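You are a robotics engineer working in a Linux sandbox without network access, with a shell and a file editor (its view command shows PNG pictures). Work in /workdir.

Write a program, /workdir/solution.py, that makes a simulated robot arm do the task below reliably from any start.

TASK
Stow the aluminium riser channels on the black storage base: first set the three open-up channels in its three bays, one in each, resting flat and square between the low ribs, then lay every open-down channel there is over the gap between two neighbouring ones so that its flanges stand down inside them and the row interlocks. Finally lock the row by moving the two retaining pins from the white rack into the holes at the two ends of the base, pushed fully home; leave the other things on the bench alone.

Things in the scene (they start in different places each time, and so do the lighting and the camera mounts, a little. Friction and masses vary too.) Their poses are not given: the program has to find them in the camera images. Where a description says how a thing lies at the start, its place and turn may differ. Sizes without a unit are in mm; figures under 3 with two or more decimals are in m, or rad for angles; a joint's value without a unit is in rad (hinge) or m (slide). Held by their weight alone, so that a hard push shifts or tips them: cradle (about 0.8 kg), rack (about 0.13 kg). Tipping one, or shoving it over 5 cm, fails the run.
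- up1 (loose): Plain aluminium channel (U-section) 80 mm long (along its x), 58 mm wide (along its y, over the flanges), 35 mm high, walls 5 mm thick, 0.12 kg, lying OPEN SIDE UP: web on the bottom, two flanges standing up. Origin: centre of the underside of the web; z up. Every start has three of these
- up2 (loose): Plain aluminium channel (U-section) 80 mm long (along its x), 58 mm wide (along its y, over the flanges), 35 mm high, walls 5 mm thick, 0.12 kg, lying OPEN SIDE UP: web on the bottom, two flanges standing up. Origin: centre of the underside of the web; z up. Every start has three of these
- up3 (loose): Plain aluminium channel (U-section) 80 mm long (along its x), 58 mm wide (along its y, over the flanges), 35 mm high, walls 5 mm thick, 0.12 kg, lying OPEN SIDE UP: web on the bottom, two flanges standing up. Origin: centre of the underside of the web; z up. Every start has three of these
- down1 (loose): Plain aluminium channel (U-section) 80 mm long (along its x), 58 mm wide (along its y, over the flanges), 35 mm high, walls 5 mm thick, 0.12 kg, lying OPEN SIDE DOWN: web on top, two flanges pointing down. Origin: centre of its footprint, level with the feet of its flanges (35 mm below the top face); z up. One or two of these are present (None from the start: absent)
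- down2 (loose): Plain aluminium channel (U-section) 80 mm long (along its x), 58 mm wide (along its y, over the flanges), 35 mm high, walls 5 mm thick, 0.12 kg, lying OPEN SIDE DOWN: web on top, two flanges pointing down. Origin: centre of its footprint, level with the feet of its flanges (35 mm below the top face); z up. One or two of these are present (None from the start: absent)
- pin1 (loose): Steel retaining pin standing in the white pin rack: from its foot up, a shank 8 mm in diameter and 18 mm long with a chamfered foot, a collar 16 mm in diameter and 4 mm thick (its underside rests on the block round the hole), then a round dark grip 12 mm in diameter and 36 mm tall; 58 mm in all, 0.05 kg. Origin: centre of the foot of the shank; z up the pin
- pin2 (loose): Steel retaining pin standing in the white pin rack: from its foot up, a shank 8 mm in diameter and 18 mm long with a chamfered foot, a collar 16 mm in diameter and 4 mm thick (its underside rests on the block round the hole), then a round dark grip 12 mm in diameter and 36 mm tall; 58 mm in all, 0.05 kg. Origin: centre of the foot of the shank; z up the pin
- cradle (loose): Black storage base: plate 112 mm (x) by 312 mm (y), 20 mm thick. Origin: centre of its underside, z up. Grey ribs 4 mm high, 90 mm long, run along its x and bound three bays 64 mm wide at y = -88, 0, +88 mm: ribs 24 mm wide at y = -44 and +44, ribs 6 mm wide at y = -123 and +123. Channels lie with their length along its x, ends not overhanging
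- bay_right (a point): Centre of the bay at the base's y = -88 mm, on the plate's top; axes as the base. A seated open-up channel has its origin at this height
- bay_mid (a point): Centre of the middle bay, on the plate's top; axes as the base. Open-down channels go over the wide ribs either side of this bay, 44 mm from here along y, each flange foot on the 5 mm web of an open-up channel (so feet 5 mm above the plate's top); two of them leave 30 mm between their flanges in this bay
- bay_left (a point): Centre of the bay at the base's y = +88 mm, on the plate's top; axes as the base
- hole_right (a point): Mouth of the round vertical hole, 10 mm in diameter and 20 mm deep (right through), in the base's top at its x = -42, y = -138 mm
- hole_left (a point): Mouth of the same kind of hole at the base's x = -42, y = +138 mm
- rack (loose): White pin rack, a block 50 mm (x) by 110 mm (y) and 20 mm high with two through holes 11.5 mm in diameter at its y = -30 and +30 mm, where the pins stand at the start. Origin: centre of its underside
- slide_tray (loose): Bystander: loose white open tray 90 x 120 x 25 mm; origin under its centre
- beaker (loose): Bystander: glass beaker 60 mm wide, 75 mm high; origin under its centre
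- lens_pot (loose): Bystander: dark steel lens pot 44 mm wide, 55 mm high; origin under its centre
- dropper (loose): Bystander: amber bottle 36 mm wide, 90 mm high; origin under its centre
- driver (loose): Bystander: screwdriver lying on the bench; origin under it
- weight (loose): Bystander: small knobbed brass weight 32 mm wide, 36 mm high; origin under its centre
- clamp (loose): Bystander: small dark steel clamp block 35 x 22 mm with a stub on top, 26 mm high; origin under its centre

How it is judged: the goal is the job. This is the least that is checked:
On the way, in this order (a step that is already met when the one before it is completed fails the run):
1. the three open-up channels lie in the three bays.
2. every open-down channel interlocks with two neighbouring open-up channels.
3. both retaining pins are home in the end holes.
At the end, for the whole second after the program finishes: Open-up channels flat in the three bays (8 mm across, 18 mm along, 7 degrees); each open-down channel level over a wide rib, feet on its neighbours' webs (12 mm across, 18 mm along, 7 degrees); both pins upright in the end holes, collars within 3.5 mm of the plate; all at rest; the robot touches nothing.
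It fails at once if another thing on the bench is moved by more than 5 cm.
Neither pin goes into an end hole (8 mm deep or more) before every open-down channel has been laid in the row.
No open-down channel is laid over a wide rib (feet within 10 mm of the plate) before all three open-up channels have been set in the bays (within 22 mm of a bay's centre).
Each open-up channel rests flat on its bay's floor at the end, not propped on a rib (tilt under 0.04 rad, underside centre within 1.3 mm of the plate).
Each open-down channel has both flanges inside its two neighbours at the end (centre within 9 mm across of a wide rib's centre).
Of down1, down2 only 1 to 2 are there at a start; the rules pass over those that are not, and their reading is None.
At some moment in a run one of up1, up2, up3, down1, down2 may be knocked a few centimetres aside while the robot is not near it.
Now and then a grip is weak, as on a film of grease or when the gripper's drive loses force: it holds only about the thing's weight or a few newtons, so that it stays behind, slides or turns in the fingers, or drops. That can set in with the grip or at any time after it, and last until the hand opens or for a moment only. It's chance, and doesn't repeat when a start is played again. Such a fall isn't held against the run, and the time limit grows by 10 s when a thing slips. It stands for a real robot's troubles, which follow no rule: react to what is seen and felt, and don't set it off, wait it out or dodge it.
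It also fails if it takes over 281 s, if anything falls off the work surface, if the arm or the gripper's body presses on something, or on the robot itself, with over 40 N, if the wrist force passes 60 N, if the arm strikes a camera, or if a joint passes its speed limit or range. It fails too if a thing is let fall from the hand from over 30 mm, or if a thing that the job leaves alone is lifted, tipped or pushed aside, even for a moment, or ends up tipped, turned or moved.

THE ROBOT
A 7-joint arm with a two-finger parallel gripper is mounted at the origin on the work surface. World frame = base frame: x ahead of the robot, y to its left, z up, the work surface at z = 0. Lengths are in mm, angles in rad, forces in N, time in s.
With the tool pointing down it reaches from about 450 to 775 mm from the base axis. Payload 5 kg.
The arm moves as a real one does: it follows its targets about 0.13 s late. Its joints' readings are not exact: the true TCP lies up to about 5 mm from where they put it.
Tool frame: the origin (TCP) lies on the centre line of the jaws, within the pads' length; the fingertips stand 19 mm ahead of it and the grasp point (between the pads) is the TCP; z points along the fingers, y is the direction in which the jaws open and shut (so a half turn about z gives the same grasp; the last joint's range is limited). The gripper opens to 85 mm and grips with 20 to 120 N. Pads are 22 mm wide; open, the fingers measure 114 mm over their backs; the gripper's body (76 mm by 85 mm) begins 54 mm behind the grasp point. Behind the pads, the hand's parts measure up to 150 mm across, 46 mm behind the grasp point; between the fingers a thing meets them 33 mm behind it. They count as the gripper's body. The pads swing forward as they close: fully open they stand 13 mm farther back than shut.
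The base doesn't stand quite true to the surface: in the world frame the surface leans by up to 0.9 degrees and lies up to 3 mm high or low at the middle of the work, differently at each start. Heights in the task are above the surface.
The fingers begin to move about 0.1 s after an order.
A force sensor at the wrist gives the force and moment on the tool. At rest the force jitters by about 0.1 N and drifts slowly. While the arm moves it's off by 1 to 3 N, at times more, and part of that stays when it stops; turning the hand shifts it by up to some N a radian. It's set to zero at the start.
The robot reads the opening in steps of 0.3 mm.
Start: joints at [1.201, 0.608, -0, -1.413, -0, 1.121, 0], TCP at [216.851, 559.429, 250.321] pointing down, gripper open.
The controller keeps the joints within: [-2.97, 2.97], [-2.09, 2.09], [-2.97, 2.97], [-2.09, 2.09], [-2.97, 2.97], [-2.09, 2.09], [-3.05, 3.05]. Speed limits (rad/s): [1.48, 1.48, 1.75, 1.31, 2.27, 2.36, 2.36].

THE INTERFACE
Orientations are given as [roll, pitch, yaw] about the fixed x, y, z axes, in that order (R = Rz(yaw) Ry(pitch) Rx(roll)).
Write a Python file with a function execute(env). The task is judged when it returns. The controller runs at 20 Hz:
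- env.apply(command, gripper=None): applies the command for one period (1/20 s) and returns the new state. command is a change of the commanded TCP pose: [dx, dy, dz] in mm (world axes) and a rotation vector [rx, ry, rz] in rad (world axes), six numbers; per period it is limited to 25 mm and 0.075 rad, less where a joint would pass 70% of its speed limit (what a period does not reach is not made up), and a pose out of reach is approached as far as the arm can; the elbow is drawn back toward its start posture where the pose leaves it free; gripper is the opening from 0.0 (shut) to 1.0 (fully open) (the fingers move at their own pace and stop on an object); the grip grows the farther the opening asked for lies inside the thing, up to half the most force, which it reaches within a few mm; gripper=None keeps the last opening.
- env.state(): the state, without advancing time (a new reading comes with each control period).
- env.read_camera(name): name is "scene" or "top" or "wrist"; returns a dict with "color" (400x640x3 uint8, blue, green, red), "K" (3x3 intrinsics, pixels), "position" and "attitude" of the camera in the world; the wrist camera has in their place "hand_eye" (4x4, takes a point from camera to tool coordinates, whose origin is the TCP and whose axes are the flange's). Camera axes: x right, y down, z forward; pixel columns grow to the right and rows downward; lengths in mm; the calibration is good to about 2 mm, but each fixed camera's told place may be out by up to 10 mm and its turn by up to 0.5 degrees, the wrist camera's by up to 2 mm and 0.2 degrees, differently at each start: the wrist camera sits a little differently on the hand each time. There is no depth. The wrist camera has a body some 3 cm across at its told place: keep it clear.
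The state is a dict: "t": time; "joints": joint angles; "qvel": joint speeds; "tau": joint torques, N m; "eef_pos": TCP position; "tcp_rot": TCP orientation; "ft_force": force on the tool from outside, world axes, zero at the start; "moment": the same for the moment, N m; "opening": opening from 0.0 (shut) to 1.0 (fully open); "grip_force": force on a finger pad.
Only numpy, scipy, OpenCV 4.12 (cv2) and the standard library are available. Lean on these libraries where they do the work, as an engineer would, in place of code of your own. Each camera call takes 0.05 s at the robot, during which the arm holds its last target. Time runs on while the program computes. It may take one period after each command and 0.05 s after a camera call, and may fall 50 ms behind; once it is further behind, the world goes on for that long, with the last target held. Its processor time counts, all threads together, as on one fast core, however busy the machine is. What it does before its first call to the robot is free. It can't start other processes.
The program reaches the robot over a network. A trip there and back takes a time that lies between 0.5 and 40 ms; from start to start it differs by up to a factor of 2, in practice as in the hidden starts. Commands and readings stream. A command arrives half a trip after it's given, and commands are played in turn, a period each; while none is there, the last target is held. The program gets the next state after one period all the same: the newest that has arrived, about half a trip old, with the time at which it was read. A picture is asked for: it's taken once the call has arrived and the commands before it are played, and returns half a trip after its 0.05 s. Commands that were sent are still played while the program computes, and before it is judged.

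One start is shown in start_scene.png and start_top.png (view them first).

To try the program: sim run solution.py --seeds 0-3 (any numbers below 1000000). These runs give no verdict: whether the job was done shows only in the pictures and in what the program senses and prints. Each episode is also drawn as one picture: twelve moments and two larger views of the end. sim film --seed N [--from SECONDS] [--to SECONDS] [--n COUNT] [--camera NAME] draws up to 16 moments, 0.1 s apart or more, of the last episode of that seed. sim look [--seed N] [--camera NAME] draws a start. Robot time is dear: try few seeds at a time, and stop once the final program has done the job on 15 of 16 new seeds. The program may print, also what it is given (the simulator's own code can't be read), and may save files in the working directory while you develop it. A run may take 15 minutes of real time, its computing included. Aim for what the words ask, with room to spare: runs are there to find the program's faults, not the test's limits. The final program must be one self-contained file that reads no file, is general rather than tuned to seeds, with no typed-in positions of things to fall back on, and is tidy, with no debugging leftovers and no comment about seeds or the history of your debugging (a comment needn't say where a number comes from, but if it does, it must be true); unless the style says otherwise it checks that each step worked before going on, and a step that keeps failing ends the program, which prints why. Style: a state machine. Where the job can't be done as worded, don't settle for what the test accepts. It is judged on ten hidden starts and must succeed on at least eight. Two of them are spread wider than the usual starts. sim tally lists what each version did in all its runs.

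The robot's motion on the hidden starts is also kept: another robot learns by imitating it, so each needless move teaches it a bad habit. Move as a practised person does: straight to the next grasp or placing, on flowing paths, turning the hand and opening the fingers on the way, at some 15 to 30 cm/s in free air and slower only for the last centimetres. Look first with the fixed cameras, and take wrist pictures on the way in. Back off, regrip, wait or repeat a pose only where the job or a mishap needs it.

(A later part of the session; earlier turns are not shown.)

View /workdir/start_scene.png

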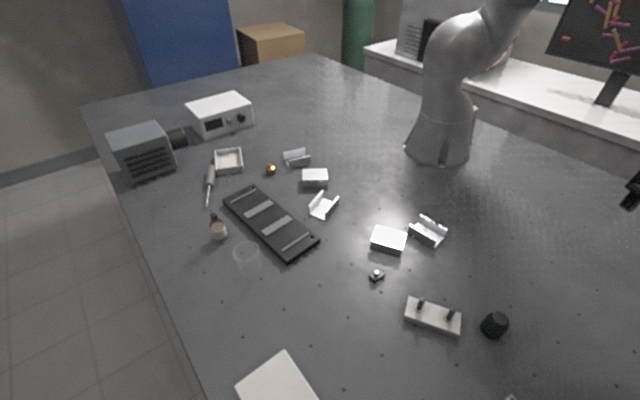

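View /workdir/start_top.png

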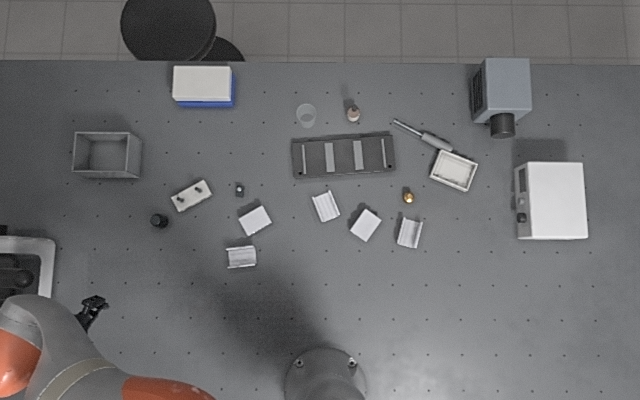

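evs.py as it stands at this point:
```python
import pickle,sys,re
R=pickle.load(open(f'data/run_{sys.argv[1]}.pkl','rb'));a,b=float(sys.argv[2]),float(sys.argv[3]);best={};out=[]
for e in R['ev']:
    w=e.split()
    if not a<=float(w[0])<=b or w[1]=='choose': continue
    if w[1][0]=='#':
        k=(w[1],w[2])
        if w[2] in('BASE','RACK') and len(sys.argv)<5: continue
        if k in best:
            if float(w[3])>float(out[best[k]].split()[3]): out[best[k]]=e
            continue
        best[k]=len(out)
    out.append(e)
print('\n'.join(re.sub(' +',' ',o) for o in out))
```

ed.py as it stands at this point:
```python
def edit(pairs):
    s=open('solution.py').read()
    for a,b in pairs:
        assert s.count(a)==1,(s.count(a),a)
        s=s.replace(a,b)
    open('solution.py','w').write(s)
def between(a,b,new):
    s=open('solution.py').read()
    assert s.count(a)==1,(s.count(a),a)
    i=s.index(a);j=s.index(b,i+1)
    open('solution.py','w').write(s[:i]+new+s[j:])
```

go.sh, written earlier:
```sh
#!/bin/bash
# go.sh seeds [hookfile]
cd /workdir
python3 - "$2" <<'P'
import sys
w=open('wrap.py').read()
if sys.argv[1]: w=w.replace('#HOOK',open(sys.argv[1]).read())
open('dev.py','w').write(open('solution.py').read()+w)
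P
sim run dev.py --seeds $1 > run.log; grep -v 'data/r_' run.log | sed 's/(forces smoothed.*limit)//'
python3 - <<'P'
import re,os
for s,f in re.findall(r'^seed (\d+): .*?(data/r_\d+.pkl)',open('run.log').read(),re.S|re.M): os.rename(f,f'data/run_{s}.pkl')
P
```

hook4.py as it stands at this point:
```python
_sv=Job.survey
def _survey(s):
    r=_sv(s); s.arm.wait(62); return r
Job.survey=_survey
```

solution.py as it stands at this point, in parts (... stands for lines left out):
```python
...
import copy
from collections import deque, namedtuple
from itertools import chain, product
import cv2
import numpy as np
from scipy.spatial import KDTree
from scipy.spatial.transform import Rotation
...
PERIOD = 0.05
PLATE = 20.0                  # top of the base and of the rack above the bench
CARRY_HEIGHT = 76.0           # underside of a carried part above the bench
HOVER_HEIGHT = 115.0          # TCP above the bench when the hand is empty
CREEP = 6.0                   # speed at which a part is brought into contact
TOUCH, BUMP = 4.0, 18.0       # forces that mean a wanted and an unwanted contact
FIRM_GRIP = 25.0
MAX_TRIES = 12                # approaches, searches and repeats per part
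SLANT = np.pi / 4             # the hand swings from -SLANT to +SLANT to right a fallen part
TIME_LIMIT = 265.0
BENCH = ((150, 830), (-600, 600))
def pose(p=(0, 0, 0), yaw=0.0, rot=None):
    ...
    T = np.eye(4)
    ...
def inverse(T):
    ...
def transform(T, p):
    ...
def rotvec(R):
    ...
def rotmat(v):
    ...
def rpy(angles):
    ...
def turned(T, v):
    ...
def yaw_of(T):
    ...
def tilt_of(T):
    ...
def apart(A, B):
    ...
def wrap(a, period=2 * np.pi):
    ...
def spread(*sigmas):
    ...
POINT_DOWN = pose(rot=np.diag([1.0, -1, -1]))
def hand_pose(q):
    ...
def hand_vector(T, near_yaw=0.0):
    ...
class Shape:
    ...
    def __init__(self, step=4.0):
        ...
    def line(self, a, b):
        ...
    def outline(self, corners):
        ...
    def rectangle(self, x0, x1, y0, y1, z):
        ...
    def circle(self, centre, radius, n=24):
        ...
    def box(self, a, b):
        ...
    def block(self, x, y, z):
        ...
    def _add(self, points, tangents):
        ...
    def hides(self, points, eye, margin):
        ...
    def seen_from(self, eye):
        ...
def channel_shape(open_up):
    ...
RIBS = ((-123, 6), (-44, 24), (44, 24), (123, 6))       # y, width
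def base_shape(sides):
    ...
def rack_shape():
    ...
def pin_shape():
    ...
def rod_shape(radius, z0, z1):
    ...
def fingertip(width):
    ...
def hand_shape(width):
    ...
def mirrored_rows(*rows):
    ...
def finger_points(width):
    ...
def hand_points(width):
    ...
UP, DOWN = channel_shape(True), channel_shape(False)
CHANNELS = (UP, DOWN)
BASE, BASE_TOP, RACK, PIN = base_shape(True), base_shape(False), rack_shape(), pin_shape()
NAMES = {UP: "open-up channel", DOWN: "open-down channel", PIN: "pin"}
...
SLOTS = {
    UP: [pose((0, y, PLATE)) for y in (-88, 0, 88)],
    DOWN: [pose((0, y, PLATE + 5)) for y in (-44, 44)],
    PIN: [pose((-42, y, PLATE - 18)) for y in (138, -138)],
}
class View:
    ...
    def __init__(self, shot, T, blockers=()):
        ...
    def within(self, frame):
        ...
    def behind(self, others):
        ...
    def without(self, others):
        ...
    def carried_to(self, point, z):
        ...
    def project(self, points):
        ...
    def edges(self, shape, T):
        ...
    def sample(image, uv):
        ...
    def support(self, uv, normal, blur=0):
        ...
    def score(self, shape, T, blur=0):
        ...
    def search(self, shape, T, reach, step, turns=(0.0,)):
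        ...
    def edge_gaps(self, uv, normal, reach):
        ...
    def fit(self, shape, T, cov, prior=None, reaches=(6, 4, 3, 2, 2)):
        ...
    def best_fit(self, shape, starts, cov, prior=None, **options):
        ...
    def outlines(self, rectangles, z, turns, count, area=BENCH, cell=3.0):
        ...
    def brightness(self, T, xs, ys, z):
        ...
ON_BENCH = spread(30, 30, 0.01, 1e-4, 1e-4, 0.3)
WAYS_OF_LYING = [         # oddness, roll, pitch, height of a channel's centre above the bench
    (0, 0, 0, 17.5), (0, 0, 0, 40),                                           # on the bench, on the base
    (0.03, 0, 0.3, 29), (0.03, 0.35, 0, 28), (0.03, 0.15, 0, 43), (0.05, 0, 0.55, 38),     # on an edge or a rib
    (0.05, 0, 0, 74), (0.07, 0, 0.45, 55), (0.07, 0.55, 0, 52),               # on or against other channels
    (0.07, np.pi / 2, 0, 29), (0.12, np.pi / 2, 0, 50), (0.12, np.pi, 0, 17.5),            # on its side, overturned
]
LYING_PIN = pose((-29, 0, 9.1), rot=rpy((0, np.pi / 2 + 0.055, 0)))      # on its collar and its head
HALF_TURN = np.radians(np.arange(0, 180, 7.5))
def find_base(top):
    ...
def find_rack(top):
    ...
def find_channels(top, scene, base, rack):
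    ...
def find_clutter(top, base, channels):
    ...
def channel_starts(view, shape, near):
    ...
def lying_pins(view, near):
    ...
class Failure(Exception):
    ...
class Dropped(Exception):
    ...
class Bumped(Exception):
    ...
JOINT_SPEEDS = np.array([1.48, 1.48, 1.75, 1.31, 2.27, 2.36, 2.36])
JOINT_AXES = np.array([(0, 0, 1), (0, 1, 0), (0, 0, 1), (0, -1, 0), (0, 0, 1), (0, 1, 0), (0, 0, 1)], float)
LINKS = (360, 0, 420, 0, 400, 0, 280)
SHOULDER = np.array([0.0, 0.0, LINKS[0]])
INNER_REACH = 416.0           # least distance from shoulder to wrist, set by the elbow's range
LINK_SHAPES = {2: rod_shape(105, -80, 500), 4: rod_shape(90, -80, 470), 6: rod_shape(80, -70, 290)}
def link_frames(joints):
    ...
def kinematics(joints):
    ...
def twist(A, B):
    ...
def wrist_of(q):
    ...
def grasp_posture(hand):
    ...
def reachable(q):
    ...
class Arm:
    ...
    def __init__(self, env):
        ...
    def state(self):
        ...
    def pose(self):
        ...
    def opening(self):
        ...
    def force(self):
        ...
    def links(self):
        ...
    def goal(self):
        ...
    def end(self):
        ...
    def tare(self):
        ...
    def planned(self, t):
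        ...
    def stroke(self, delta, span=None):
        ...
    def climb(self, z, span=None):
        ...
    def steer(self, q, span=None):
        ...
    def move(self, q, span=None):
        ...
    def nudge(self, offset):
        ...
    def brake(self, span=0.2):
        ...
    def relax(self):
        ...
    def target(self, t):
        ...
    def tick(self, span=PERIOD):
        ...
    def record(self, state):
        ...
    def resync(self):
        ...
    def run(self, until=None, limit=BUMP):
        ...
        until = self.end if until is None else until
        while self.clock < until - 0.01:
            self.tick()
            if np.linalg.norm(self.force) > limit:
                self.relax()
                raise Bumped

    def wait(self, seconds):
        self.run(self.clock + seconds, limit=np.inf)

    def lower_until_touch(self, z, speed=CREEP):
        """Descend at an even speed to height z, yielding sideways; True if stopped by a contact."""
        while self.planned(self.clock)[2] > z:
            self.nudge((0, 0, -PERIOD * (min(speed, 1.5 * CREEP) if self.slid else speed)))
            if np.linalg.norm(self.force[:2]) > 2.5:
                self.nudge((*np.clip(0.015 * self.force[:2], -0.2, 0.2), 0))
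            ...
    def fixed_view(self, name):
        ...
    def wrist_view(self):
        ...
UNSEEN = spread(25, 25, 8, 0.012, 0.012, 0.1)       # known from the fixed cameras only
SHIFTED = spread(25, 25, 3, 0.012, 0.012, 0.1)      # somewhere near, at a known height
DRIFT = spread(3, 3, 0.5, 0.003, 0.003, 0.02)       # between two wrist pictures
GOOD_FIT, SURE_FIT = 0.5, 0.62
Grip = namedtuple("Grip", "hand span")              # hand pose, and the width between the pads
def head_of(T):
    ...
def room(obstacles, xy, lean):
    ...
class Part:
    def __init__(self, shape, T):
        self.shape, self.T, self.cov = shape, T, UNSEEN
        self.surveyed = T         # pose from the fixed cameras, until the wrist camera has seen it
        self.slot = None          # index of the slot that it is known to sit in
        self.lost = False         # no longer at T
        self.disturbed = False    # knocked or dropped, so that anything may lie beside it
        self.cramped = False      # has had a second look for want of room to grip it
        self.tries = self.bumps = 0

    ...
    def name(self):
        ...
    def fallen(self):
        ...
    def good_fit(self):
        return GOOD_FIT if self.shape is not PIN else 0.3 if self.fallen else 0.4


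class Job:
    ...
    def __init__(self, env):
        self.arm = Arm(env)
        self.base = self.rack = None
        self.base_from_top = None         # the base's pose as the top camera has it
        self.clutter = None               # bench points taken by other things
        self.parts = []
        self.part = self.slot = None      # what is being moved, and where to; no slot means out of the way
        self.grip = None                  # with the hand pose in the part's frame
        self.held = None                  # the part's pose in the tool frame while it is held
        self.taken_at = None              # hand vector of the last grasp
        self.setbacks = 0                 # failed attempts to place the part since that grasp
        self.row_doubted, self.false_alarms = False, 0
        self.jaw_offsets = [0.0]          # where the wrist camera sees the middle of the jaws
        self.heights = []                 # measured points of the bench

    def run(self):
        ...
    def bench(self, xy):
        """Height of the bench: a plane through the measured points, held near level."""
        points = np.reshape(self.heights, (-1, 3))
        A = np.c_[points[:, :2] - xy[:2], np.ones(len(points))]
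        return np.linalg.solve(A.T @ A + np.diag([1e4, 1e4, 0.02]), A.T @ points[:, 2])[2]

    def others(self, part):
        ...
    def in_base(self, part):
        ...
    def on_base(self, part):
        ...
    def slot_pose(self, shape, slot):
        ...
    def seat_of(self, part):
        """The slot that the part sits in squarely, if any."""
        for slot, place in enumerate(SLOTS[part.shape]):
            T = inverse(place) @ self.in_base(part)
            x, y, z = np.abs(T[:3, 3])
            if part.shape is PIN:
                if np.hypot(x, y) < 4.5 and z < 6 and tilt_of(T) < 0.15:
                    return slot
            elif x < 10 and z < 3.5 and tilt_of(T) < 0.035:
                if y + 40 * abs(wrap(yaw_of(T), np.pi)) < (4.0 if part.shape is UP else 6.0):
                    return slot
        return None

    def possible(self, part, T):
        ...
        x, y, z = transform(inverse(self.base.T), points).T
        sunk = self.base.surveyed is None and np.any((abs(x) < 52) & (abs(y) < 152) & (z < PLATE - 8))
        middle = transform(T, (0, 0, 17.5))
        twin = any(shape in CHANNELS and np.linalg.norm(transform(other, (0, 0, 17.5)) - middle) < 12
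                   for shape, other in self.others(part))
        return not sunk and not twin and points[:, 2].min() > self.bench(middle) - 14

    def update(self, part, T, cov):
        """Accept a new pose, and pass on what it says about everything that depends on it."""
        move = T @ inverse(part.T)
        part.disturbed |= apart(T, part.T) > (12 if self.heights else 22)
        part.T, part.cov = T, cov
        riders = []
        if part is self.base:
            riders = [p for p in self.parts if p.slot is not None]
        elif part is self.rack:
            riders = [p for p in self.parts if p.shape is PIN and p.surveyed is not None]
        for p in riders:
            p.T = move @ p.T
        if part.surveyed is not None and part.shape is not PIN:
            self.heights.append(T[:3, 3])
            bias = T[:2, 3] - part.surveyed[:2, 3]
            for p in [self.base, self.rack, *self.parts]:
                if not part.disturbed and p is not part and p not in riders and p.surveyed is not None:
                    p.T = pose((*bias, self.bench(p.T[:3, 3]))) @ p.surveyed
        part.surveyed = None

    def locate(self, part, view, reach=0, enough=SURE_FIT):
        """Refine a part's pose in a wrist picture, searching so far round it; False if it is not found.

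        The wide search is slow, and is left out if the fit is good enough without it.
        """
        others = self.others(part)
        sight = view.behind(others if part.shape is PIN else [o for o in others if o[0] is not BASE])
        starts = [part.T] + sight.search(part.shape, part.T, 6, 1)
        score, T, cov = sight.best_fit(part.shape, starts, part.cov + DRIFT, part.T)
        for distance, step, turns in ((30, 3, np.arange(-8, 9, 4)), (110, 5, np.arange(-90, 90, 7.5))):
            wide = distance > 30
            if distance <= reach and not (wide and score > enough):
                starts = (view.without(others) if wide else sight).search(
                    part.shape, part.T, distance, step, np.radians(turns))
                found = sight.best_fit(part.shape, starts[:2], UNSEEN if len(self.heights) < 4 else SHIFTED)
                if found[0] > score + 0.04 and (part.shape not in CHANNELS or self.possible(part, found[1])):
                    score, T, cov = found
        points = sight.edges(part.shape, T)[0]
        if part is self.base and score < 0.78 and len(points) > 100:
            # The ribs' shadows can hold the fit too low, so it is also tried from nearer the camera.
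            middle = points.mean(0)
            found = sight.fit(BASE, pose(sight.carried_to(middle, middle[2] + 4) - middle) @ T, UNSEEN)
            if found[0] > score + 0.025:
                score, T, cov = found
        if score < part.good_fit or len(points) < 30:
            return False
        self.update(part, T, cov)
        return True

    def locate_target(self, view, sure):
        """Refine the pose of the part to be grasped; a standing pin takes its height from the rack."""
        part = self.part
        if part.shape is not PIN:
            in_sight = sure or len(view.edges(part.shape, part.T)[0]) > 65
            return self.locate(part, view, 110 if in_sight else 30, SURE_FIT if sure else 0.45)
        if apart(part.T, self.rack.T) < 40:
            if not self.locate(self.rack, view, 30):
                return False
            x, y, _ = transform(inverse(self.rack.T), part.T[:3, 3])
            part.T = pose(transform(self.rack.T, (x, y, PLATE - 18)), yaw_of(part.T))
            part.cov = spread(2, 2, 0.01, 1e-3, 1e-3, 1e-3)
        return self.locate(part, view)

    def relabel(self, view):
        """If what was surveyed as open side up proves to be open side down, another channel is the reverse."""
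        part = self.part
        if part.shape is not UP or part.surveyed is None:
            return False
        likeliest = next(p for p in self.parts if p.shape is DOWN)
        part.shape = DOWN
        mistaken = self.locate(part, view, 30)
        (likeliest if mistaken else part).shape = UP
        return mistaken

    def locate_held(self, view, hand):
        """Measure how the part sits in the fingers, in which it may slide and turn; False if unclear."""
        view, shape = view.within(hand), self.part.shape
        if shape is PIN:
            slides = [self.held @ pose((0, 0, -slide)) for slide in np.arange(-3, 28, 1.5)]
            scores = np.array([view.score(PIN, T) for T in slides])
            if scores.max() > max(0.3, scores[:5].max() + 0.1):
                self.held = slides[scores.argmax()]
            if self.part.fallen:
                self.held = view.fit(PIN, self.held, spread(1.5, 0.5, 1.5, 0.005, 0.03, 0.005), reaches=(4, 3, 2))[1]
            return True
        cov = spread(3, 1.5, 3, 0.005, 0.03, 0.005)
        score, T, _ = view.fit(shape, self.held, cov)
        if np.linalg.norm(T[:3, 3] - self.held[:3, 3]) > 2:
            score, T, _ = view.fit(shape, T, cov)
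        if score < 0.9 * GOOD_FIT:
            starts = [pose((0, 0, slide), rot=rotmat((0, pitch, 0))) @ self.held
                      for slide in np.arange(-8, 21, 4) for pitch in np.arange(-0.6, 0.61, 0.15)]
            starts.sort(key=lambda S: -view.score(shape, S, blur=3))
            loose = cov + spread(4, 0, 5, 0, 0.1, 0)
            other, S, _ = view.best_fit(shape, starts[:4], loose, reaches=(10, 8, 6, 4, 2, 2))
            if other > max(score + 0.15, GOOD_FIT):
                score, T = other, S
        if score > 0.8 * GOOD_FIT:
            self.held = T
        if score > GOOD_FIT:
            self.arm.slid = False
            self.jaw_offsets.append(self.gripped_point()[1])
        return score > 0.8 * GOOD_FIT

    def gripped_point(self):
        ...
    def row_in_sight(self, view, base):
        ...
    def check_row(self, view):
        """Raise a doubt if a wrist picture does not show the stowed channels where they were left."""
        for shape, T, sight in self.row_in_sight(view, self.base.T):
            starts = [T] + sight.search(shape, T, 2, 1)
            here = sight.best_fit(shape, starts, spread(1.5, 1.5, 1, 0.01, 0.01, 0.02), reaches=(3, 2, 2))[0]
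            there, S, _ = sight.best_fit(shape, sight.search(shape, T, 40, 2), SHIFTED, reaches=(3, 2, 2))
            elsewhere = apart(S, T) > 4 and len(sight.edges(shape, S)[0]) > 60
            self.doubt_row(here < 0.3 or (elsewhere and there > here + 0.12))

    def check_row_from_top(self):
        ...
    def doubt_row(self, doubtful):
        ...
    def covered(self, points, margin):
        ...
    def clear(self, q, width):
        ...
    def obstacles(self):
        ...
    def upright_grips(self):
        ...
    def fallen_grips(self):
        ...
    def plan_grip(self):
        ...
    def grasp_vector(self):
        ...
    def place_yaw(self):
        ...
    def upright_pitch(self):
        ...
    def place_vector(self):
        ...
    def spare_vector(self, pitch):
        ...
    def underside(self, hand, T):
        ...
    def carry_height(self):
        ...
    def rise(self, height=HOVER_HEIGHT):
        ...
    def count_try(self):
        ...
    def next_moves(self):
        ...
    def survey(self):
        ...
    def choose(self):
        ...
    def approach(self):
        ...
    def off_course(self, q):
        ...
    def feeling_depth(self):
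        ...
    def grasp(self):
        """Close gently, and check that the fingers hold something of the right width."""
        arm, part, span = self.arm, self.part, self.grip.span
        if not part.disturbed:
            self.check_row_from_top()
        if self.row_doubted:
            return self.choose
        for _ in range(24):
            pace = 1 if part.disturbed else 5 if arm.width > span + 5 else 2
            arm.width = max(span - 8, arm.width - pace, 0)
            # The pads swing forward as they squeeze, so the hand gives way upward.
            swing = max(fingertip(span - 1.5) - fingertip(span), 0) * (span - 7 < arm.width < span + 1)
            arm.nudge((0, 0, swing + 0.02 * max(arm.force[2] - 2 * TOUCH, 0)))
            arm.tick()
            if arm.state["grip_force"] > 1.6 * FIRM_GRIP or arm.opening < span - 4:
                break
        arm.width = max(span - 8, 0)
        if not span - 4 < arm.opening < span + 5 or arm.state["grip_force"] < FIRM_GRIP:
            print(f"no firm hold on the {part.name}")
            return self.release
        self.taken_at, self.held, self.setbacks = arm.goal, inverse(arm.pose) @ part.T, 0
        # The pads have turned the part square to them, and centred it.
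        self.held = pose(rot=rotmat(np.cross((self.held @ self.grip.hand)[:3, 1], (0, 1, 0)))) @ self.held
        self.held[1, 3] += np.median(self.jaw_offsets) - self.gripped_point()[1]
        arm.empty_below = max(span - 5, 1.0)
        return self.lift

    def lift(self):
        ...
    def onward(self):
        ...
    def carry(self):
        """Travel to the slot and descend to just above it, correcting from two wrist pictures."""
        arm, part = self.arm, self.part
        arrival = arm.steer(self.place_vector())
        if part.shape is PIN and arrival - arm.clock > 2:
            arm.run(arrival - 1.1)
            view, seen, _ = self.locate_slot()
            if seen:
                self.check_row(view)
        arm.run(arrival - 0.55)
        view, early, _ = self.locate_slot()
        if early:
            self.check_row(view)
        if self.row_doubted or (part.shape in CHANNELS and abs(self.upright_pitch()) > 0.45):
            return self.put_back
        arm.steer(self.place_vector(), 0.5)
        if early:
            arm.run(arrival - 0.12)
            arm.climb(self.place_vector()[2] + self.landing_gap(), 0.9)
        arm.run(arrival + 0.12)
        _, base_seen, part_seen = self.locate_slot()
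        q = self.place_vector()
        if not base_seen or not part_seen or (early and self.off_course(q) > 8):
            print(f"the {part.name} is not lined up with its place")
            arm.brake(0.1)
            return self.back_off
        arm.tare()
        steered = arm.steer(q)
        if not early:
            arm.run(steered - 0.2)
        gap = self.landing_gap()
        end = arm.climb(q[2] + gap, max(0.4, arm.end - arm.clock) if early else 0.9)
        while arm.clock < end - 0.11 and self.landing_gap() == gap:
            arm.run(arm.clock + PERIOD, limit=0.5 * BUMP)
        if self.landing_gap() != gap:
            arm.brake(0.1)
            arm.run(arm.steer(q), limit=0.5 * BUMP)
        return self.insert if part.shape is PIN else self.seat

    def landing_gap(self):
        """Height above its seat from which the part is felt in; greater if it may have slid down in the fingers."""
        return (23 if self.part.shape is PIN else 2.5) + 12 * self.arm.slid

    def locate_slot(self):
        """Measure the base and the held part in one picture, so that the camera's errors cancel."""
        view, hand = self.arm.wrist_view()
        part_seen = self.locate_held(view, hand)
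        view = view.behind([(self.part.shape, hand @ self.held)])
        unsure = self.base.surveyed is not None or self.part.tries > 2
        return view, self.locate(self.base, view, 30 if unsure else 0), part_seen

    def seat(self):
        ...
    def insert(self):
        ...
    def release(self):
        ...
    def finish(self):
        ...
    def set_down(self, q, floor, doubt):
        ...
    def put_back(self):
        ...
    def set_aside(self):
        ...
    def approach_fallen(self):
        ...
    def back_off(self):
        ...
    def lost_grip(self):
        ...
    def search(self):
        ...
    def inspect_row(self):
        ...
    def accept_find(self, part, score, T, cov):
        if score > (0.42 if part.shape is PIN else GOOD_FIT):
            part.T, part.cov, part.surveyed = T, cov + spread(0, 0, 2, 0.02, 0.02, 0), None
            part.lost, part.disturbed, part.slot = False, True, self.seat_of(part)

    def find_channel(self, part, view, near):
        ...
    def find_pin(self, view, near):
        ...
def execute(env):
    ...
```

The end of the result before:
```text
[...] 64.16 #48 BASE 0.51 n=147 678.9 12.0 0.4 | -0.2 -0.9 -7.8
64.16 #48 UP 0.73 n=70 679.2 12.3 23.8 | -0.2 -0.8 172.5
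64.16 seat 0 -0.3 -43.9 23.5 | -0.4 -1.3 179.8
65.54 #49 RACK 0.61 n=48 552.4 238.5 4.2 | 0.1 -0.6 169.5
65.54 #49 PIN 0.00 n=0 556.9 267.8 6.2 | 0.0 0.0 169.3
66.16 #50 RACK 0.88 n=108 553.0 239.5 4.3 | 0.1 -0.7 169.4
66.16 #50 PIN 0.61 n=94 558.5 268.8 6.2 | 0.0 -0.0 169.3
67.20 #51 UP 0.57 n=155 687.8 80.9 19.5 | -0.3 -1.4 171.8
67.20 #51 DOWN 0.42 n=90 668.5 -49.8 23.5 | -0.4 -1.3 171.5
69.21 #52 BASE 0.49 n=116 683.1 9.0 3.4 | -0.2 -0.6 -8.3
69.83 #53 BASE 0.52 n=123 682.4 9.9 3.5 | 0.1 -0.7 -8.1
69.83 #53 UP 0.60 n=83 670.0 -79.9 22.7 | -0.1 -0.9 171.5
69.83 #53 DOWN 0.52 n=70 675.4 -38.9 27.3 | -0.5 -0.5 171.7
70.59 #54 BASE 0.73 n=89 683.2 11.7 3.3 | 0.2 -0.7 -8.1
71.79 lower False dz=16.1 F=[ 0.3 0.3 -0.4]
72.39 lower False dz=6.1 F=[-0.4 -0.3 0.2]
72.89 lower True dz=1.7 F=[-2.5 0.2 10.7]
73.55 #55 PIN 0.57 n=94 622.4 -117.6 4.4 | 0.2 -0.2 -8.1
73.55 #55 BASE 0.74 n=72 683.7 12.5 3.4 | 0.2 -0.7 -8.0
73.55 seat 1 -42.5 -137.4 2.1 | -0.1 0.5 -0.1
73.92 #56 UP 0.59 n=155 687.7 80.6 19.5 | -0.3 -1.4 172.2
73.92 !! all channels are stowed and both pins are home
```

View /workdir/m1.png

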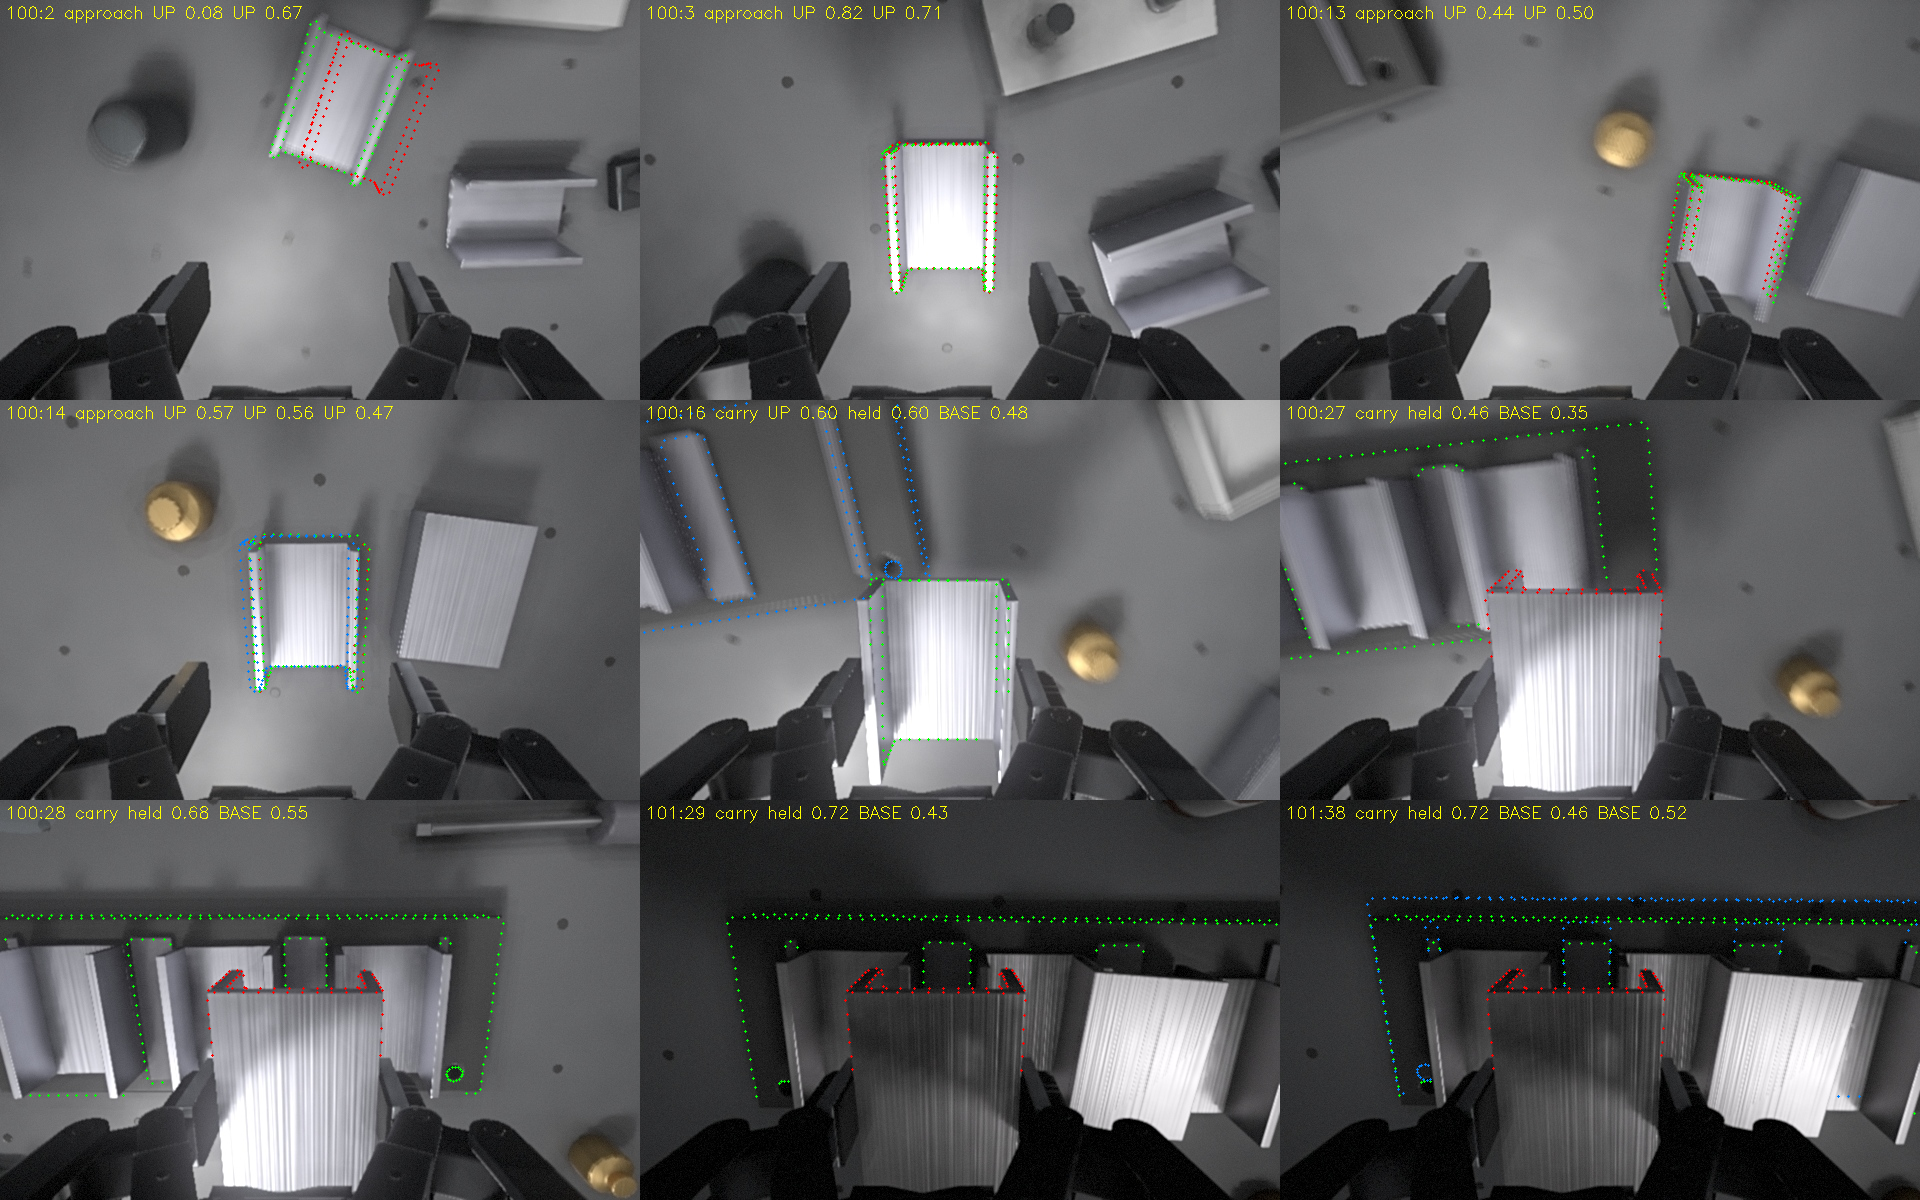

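```bash
cd /workdir && cat > t12.py <<'P'
from solution import *
import pickle
R=pickle.load(open('data/run_100.pkl','rb'))
def f(T): return np.round(T[:3,3],1),np.round(np.degrees(Rotation.from_matrix(T[:3,:3]).as_euler('xyz')),1)
S=R['shots'][16];H0=S['held']
for i in (16,17):
    S=R['shots'][i];v=View(S['shot'],S['hand']@S['shot']['hand_eye'],[(hand_shape(S['opening']),S['hand'])]).within(S['hand'])
    cov=spread(3,1.5,3,.005,.03,.005)
    for sl in np.arange(-8,25,4):
        T=pose((0,0,sl))@H0
        a=v.fit(UP,T,cov);b=v.fit(UP,T,cov+spread(4,0,5,0,.1,0),reaches=(10,8,6,4,2,2))
        print(i,sl,'blur %.2f'%v.score(UP,T,blur=3),'%.2f'%a[0],*f(POINT_DOWN@a[1]),'| %.2f'%b[0],*f(POINT_DOWN@b[1]))
S=R['shots'][14];v=View(S['shot'],S['hand']@S['shot']['hand_eye'],[(hand_shape(S['opening']),S['hand'])])
T=R['shots'][16]['world'][2+S['part']][1];m=v.edges(UP,T)[0].mean(0)
for dz in(-10,-5,0,5,10):
    a=v.fit(UP,pose(v.carried_to(m,m[2]+dz)-m)@T,UNSEEN);print(dz,'%.2f'%a[0],*f(a[1]))
P
python3 t12.py; for s in 11 15 19; do python3 evs.py $s 0 30 | grep 'lower'; done
```

```text
16 -8 blur 0.15 0.33 [ -2.2   0.4 -23.3] [   0.    -0.2 -180. ] | 0.36 [ -3.2   1.  -25.3] [  0.   -1.8 180. ]
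16 -4 blur 0.12 0.33 [ -2.4   0.4 -24.3] [   0.     0.2 -180. ] | 0.35 [ -2.5   1.4 -31.7] [   0.     6.3 -180. ]
16 0 blur 0.10 0.19 [ -1.1   1.2 -32.9] [   0.     1.3 -180. ] | 0.35 [ -2.5   1.6 -31.9] [   0.     6.2 -180. ]
16 4 blur 0.11 0.30 [ -1.2  -0.1 -34.3] [  -0.    -0.4 -179.9] | 0.65 [ -5.5   0.9 -38.8] [  0.    1.6 180. ]
16 8 blur 0.10 0.19 [ -1.6   0.7 -37.9] [   0.     0.3 -179.9] | 0.64 [ -5.7   1.  -39.5] [  0.    1.1 180. ]
16 12 blur 0.09 0.15 [ -1.5   1.2 -40.4] [   0.     0.5 -180. ] | 0.62 [ -5.9   1.  -40. ] [  0.    0.7 180. ]
16 16 blur 0.07 0.16 [ -0.8   1.4 -44.4] [  0.   -0.3 180. ] | 0.23 [ -2.3   1.3 -40.5] [   0.     1.3 -180. ]
16 20 blur 0.08 0.21 [  0.8  -0.7 -51.7] [  -0.     0.3 -180. ] | 0.22 [ -2.3   1.3 -40.7] [   0.     1.3 -180. ]
16 24 blur 0.10 0.19 [  0.2   0.6 -56.4] [ 0.0e+00  1.0e-01 -1.8e+02] | 0.20 [ -1.7  -0.7 -52.4] [  -0.     0.4 -180. ]
17 -8 blur 0.16 0.30 [ -2.1   0.4 -23.3] [   0.    -0.2 -180. ] | 0.40 [ -3.5   1.6 -26.9] [   0.    -2.2 -180. ]
17 -4 blur 0.14 0.15 [  0.8   0.5 -24.1] [ -0.    0.3 180. ] | 0.35 [ -1.8   1.7 -31.1] [   0.     6.9 -180. ]
17 0 blur 0.14 0.15 [ -0.3   1.1 -32.5] [   0.     1.5 -180. ] | 0.34 [ -1.9   1.7 -31.2] [   0.     6.9 -180. ]
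17 4 blur 0.17 0.32 [ -1.1  -0.1 -34.5] [  -0.     0.3 -179.9] | 0.63 [ -5.    0.8 -38.5] [ -0.    2.6 180. ]
17 8 blur 0.16 0.29 [ -1.7   0.  -35.5] [  -0.     0.3 -179.9] | 0.50 [ -4.3   0.7 -38.1] [   0.     1.4 -180. ]
17 12 blur 0.13 0.21 [ -1.1   1.  -40.3] [  0.    0.2 180. ] | 0.22 [ -2.3   1.2 -39.8] [   0.     2.1 -180. ]
17 16 blur 0.10 0.19 [ -1.4   0.9 -42.3] [0.0e+00 1.0e-01 1.8e+02] | 0.34 [  4.6   0.8 -41.1] [  0.   -2.2 180. ]
17 20 blur 0.10 0.18 [  0.1  -0.7 -51.2] [  -0.     0.2 -180. ] | 0.32 [  4.5   0.9 -41.5] [  0.   -2.5 180. ]
17 24 blur 0.13 0.35 [  2.1   0.8 -56.7] [   0.     0.2 -180. ] | 0.35 [  2.3   1.4 -59.6] [   0.     2.1 -180. ]
-10 0.80 [ 442.3 -249.6    1.4] [-1.000e-01 -1.000e-01  1.481e+02]
-5 0.56 [ 446.  -255.5   15.1] [-1.00e-01  1.00e-01  1.47e+02]
0 0.55 [ 446.2 -255.7   15.7] [-1.000e-01  1.000e-01  1.472e+02]
5 0.55 [ 446.2 -255.8   15.9] [-1.000e-01  1.000e-01  1.473e+02]
10 0.54 [ 446.3 -255.9   16.3] [-1.000e-01  1.000e-01  1.474e+02]
7.42 lower True dz=0.2 F=[-2.7 0.3 14.6]
13.50 lower True dz=0.4 F=[-1.1 0. 5.4]
20.70 lower True dz=-21.9 F=[-5.1 1.9 32.9]
26.44 lower False dz=0.0 F=[-0.6 -0.2 0.9]
29.31 lower True dz=-0.3 F=[-3.1 0.2 13.8]
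10.23 lower False dz=0.0 F=[ 0.2 -0.1 0.6]
14.43 lower True dz=0.4 F=[ 0.7 -0.6 6.4]
26.15 lower True dz=0.9 F=[-1.3 -0.7 6.5]
7.76 lower True dz=2.5 F=[-3.4 -1. 19.9]
13.43 lower True dz=0.3 F=[-2.5 -0.1 9.6]
18.17 lower False dz=-21.7 F=[0.5 0.2 2.9]
22.02 lower False dz=-19.9 F=[ 0.7 -0.8 0.7]
27.20 lower True dz=0.1 F=[-3.2 -1.4 11.7]
```

```bash
cd /workdir && python3 - <<'P'
from ed import *
between('    def update(self, part, T, cov):','    def relabel(self, view):','''    def update(self, part, T, cov):
        """Accept a new pose, and pass on what it says about everything that depends on it."""
        move = T @ inverse(part.T)
        part.disturbed |= apart(T, part.T) > (12 if self.heights else 22)
        if part.surveyed is not None and part.shape is not PIN and not part.disturbed:
            self.survey_error = T[:2, 3] - part.surveyed[:2, 3]
        part.T, part.cov, part.surveyed = T, cov, None
        if part.shape is not PIN and not part.moved:
            self.heights[part] = T[:3, 3]
        for p in [self.base, self.rack, *self.parts]:
            in_rack = p.shape is PIN and p.surveyed is not None
            if (part is self.base and p.slot is not None) or (part is self.rack and in_rack):
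                p.T = move @ p.T
            elif p.surveyed is not None and not (in_rack and self.rack.surveyed is None):
                p.T = pose((*self.survey_error, self.bench(p.T[:3, 3]))) @ p.surveyed

    def locate(self, part, view, reach=0, enough=SURE_FIT, rises=()):
        """Refine a part's pose in a wrist picture, searching so far round it; False if it is not found.

        The wide search is slow, and is left out if the fit is good enough without it. A fit can stick at a
        wrong height, so a middling one is tried again from so much higher or lower on the line of sight.
        """
        others = self.others(part)
        sight = view.behind(others if part.shape is PIN else [o for o in others if o[0] is not BASE])
        starts = [part.T] + sight.search(part.shape, part.T, 6, 1)
        score, T, cov = sight.best_fit(part.shape, starts, part.cov + DRIFT, part.T)
        for distance, step, turns in ((30, 3, np.arange(-8, 9, 4)), (110, 5, np.arange(-90, 90, 7.5))):
            wide = distance > 30
            if distance <= reach and not (wide and score > enough):
                starts = (view.without(others) if wide else sight).search(
                    part.shape, part.T, distance, step, np.radians(turns))
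                found = sight.best_fit(part.shape, starts[:2], UNSEEN if len(self.heights) < 4 else SHIFTED)
                if found[0] > score + 0.04 and self.believable(part, *found[:2]):
                    score, T, cov = found
        points = sight.edges(part.shape, T)[0]
        if len(points) < 30:
            return False
        if rises and score < 0.72:
            middle = points.mean(0)
            starts = [pose(sight.carried_to(middle, middle[2] + rise) - middle) @ T for rise in rises]
            found = sight.best_fit(part.shape, starts, UNSEEN)
            if found[0] > score + 0.04 and self.believable(part, *found[:2]):
                score, T, cov = found
        if score < part.good_fit:
            return False
        self.update(part, T, cov)
        part.score = score
        return True

    def believable(self, part, score, T):
        """Whether to accept a pose that lies away from the expected one."""
        if part.shape in CHANNELS:
            return self.possible(part, T)
        return part.surveyed is not None or score > SURE_FIT

    def locate_target(self, view, sure):
        """Refine the pose of the part to be grasped; a standing pin takes its height from the rack."""
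        part = self.part
        if part.shape is not PIN:
            if sure:
                return self.locate(part, view, 110, rises=(-11, -5, 5, 11))
            return self.locate(part, view, 110 if len(view.edges(part.shape, part.T)[0]) > 65 else 30, enough=0.45)
        if apart(part.T, self.rack.T) < 40:
            if not self.locate(self.rack, view, 30, rises=(-7, 7) if sure else ()):
                return False
            x, y, _ = transform(inverse(self.rack.T), part.T[:3, 3])
            part.T = pose(transform(self.rack.T, (x, y, PLATE - 18)), yaw_of(part.T))
            part.cov = spread(2, 2, 0.01, 1e-3, 1e-3, 1e-3)
        return self.locate(part, view)

''')
edit([
('        self.heights = []                 # measured points of the bench\n',
 '''        self.heights = {}                 # points of the bench, measured under things that have not been moved
        self.survey_error = np.zeros(2)   # level shift from the top camera's places to the wrist camera's
'''),
('np.reshape(self.heights, (-1, 3))','np.reshape(list(self.heights.values()), (-1, 3))'),
('''        self.lost = False         # no longer at T
''','''        self.score = 0.0          # how well its edges fitted when it was last seen
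        self.moved = False        # has been gripped, or found elsewhere
        self.lost = False         # no longer at T
'''),
('''        return GOOD_FIT if self.shape is not PIN else 0.3 if self.fallen else 0.4
''','''        """The least score that counts; the base can be faint in the shadows, but stays where it was seen."""
        if self.shape is PIN:
            return 0.3 if self.fallen else 0.4
        return 0.35 if self.shape is BASE and self.surveyed is None else GOOD_FIT
'''),
('''        self.taken_at, self.held, self.setbacks =''','''        part.moved = True
        self.taken_at, self.held, self.setbacks ='''),
('part.lost, part.disturbed, part.slot = False, True, self.seat_of(part)','part.lost, part.moved, part.disturbed, part.slot = False, True, True, self.seat_of(part)'),
('''        """Raise a doubt if a wrist picture does not show the stowed channels where they were left."""
''','''        """Raise a doubt if a clear wrist picture does not show the stowed channels where they were left."""
        if self.base.score < GOOD_FIT:
            return
'''),
('''    def locate_slot(self):''','''    def locate_slot(self, sure=False):'''),
('''        return view, self.locate(self.base, view, 30 if unsure else 0), part_seen
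''','''        rises = (-4, 4) if sure and self.part.shape is UP else ()
        return view, self.locate(self.base, view, 30 if unsure else 0, rises=rises), part_seen
'''),
('_, base_seen, part_seen = self.locate_slot()','_, base_seen, part_seen = self.locate_slot(sure=True)'),
('''            loose = cov + spread(4, 0, 5, 0, 0.1, 0)
            other, S, _ = view.best_fit(shape, starts[:4], loose, reaches=(10, 8, 6, 4, 2, 2))
''','''            starts = [pose((0, 0, slide)) @ self.held for slide in (4, 10, 16)] + starts[:4]
            other, S, _ = view.best_fit(shape, starts, cov + spread(4, 0, 5, 0, 0.1, 0), reaches=(10, 8, 6, 4, 2, 2))
'''),
('''            elif x < 10 and z < 3.5 and tilt_of(T) < 0.035:
                if y + 40 * abs(wrap(yaw_of(T), np.pi)) < (4.0 if part.shape is UP else 6.0):
                    return slot
''','''            elif x < 10 and z < 3.5 and tilt_of(T) < 0.06:
                corner = y + 40 * abs(wrap(yaw_of(T), np.pi))
                if corner < 6.0 if part.shape is DOWN else corner < 4.0 and abs(T[2, 1]) < 0.03:
                    return slot
'''),
('''    def wait(self, seconds):
        self.run(self.clock + seconds, limit=np.inf)

''',''),
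])
P
sed -i 's/s.arm.wait(62)/s.arm.run(s.arm.clock+62,limit=np.inf)/' hook4.py
./go.sh 100-101; python3 evs.py 100 0 70 1 | grep -E 'BASE|lower|seat |!!|#1[34]'
```

```text
seed 100: ran (50.01 s, 2.65 s of it while the program computed)
  peaks : {'wrist_N': 14.99, 'joint_speed': 0.62}
  printed:
    48.5 all channels are stowed and both pins are home
seed 101: ran (99.66 s, 7.02 s of it while the program computed)
  peaks : {'wrist_N': 16.86, 'joint_speed': 0.63}
  printed:
    39.9 the grip on the pin is weak
    55.3 the row looks disturbed
    98.0 all channels are stowed and both pins are home
seed 100 drawn, picture: /workdir/pics/film_76_100.png
seed 101 drawn, picture: /workdir/pics/film_76_101.png
2 run
5.78 #4 BASE 0.55 n=103 681.9 10.4 2.4 | 0.1 -0.0 -7.4
6.58 #5 BASE 0.68 n=160 678.6 12.7 1.4 | 0.0 0.1 -7.8
7.62 lower True dz=0.3 F=[-2.4 -0.3 7.6]
8.28 #6 BASE 0.64 n=169 678.2 12.2 1.7 | 0.0 0.2 -7.8
8.28 seat 2 -0.4 89.0 21.1 | -0.4 -1.1 179.9
13.67 #10 BASE 0.59 n=155 682.1 11.0 1.9 | 0.0 0.1 -7.3
14.38 #11 BASE 0.71 n=223 679.1 12.2 1.4 | -0.1 0.1 -7.8
15.46 lower True dz=-0.0 F=[-2.1 0.3 7.7]
16.12 #12 BASE 0.68 n=228 678.7 11.8 2.0 | -0.1 0.1 -7.7
16.12 seat 1 -0.0 0.4 20.9 | -0.4 -1.2 179.9
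17.62 #13 UP 0.51 n=110 441.3 -251.2 13.2 | 0.1 -0.1 147.5
18.28 #14 UP 0.80 n=119 442.3 -249.6 1.2 | -0.1 -0.1 148.1
20.98 #16 BASE 0.50 n=127 680.2 13.6 1.9 | -0.1 0.1 -7.2
21.69 #17 BASE 0.60 n=118 679.2 11.9 0.6 | -0.1 0.1 -7.8
22.84 lower True dz=-0.5 F=[-2.6 -0.2 11. ]
23.50 #18 BASE 0.62 n=142 679.0 12.0 2.0 | -0.2 0.1 -7.8
23.50 seat 0 -0.2 -87.7 20.5 | -0.5 -1.1 179.6
29.21 #22 BASE 0.36 n=110 680.5 12.8 1.8 | -0.2 0.1 -8.1
29.93 #23 BASE 0.65 n=161 679.2 11.9 1.1 | -0.1 0.0 -7.9
30.98 lower True dz=-0.2 F=[-2.1 -0.1 9.7]
31.59 #24 BASE 0.53 n=141 678.3 10.1 1.2 | -0.2 0.0 -7.8
31.59 seat 0 0.8 -42.0 26.2 | -0.1 0.7 179.7
35.65 #28 BASE 0.60 n=137 681.8 10.9 1.3 | -0.2 0.1 -7.5
36.42 #29 BASE 0.79 n=108 680.7 9.8 1.3 | -0.2 0.1 -7.6
37.58 lower False dz=16.2 F=[ 0. 2.5 -0. ]
38.17 lower False dz=6.1 F=[0.1 2.4 0.1]
38.42 lower True dz=3.2 F=[-2.8 1.8 9.7]
39.09 #30 BASE 0.75 n=92 679.6 8.9 1.6 | -0.1 0.0 -7.8
39.09 seat 0 -41.9 136.4 1.4 | 0.4 -0.0 0.2
44.25 #34 BASE 0.40 n=115 679.2 7.6 1.4 | -0.2 0.1 -8.9
44.81 #35 BASE 0.42 n=88 682.8 10.0 1.2 | -0.2 0.1 -8.6
45.52 #36 BASE 0.78 n=94 682.7 12.3 1.1 | -0.1 0.1 -8.0
46.67 lower False dz=16.1 F=[ 0.1 -0.5 -0.3]
47.27 lower False dz=6.1 F=[0.2 0.3 0.5]
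47.62 lower True dz=2.6 F=[-1.9 1. 11.3]
48.28 #37 BASE 0.74 n=73 682.5 13.4 1.3 | -0.2 0.1 -7.7
48.28 seat 1 -42.3 -137.7 1.8 | -0.2 0.1 -0.2
48.53 !! all channels are stowed and both pins are home
```

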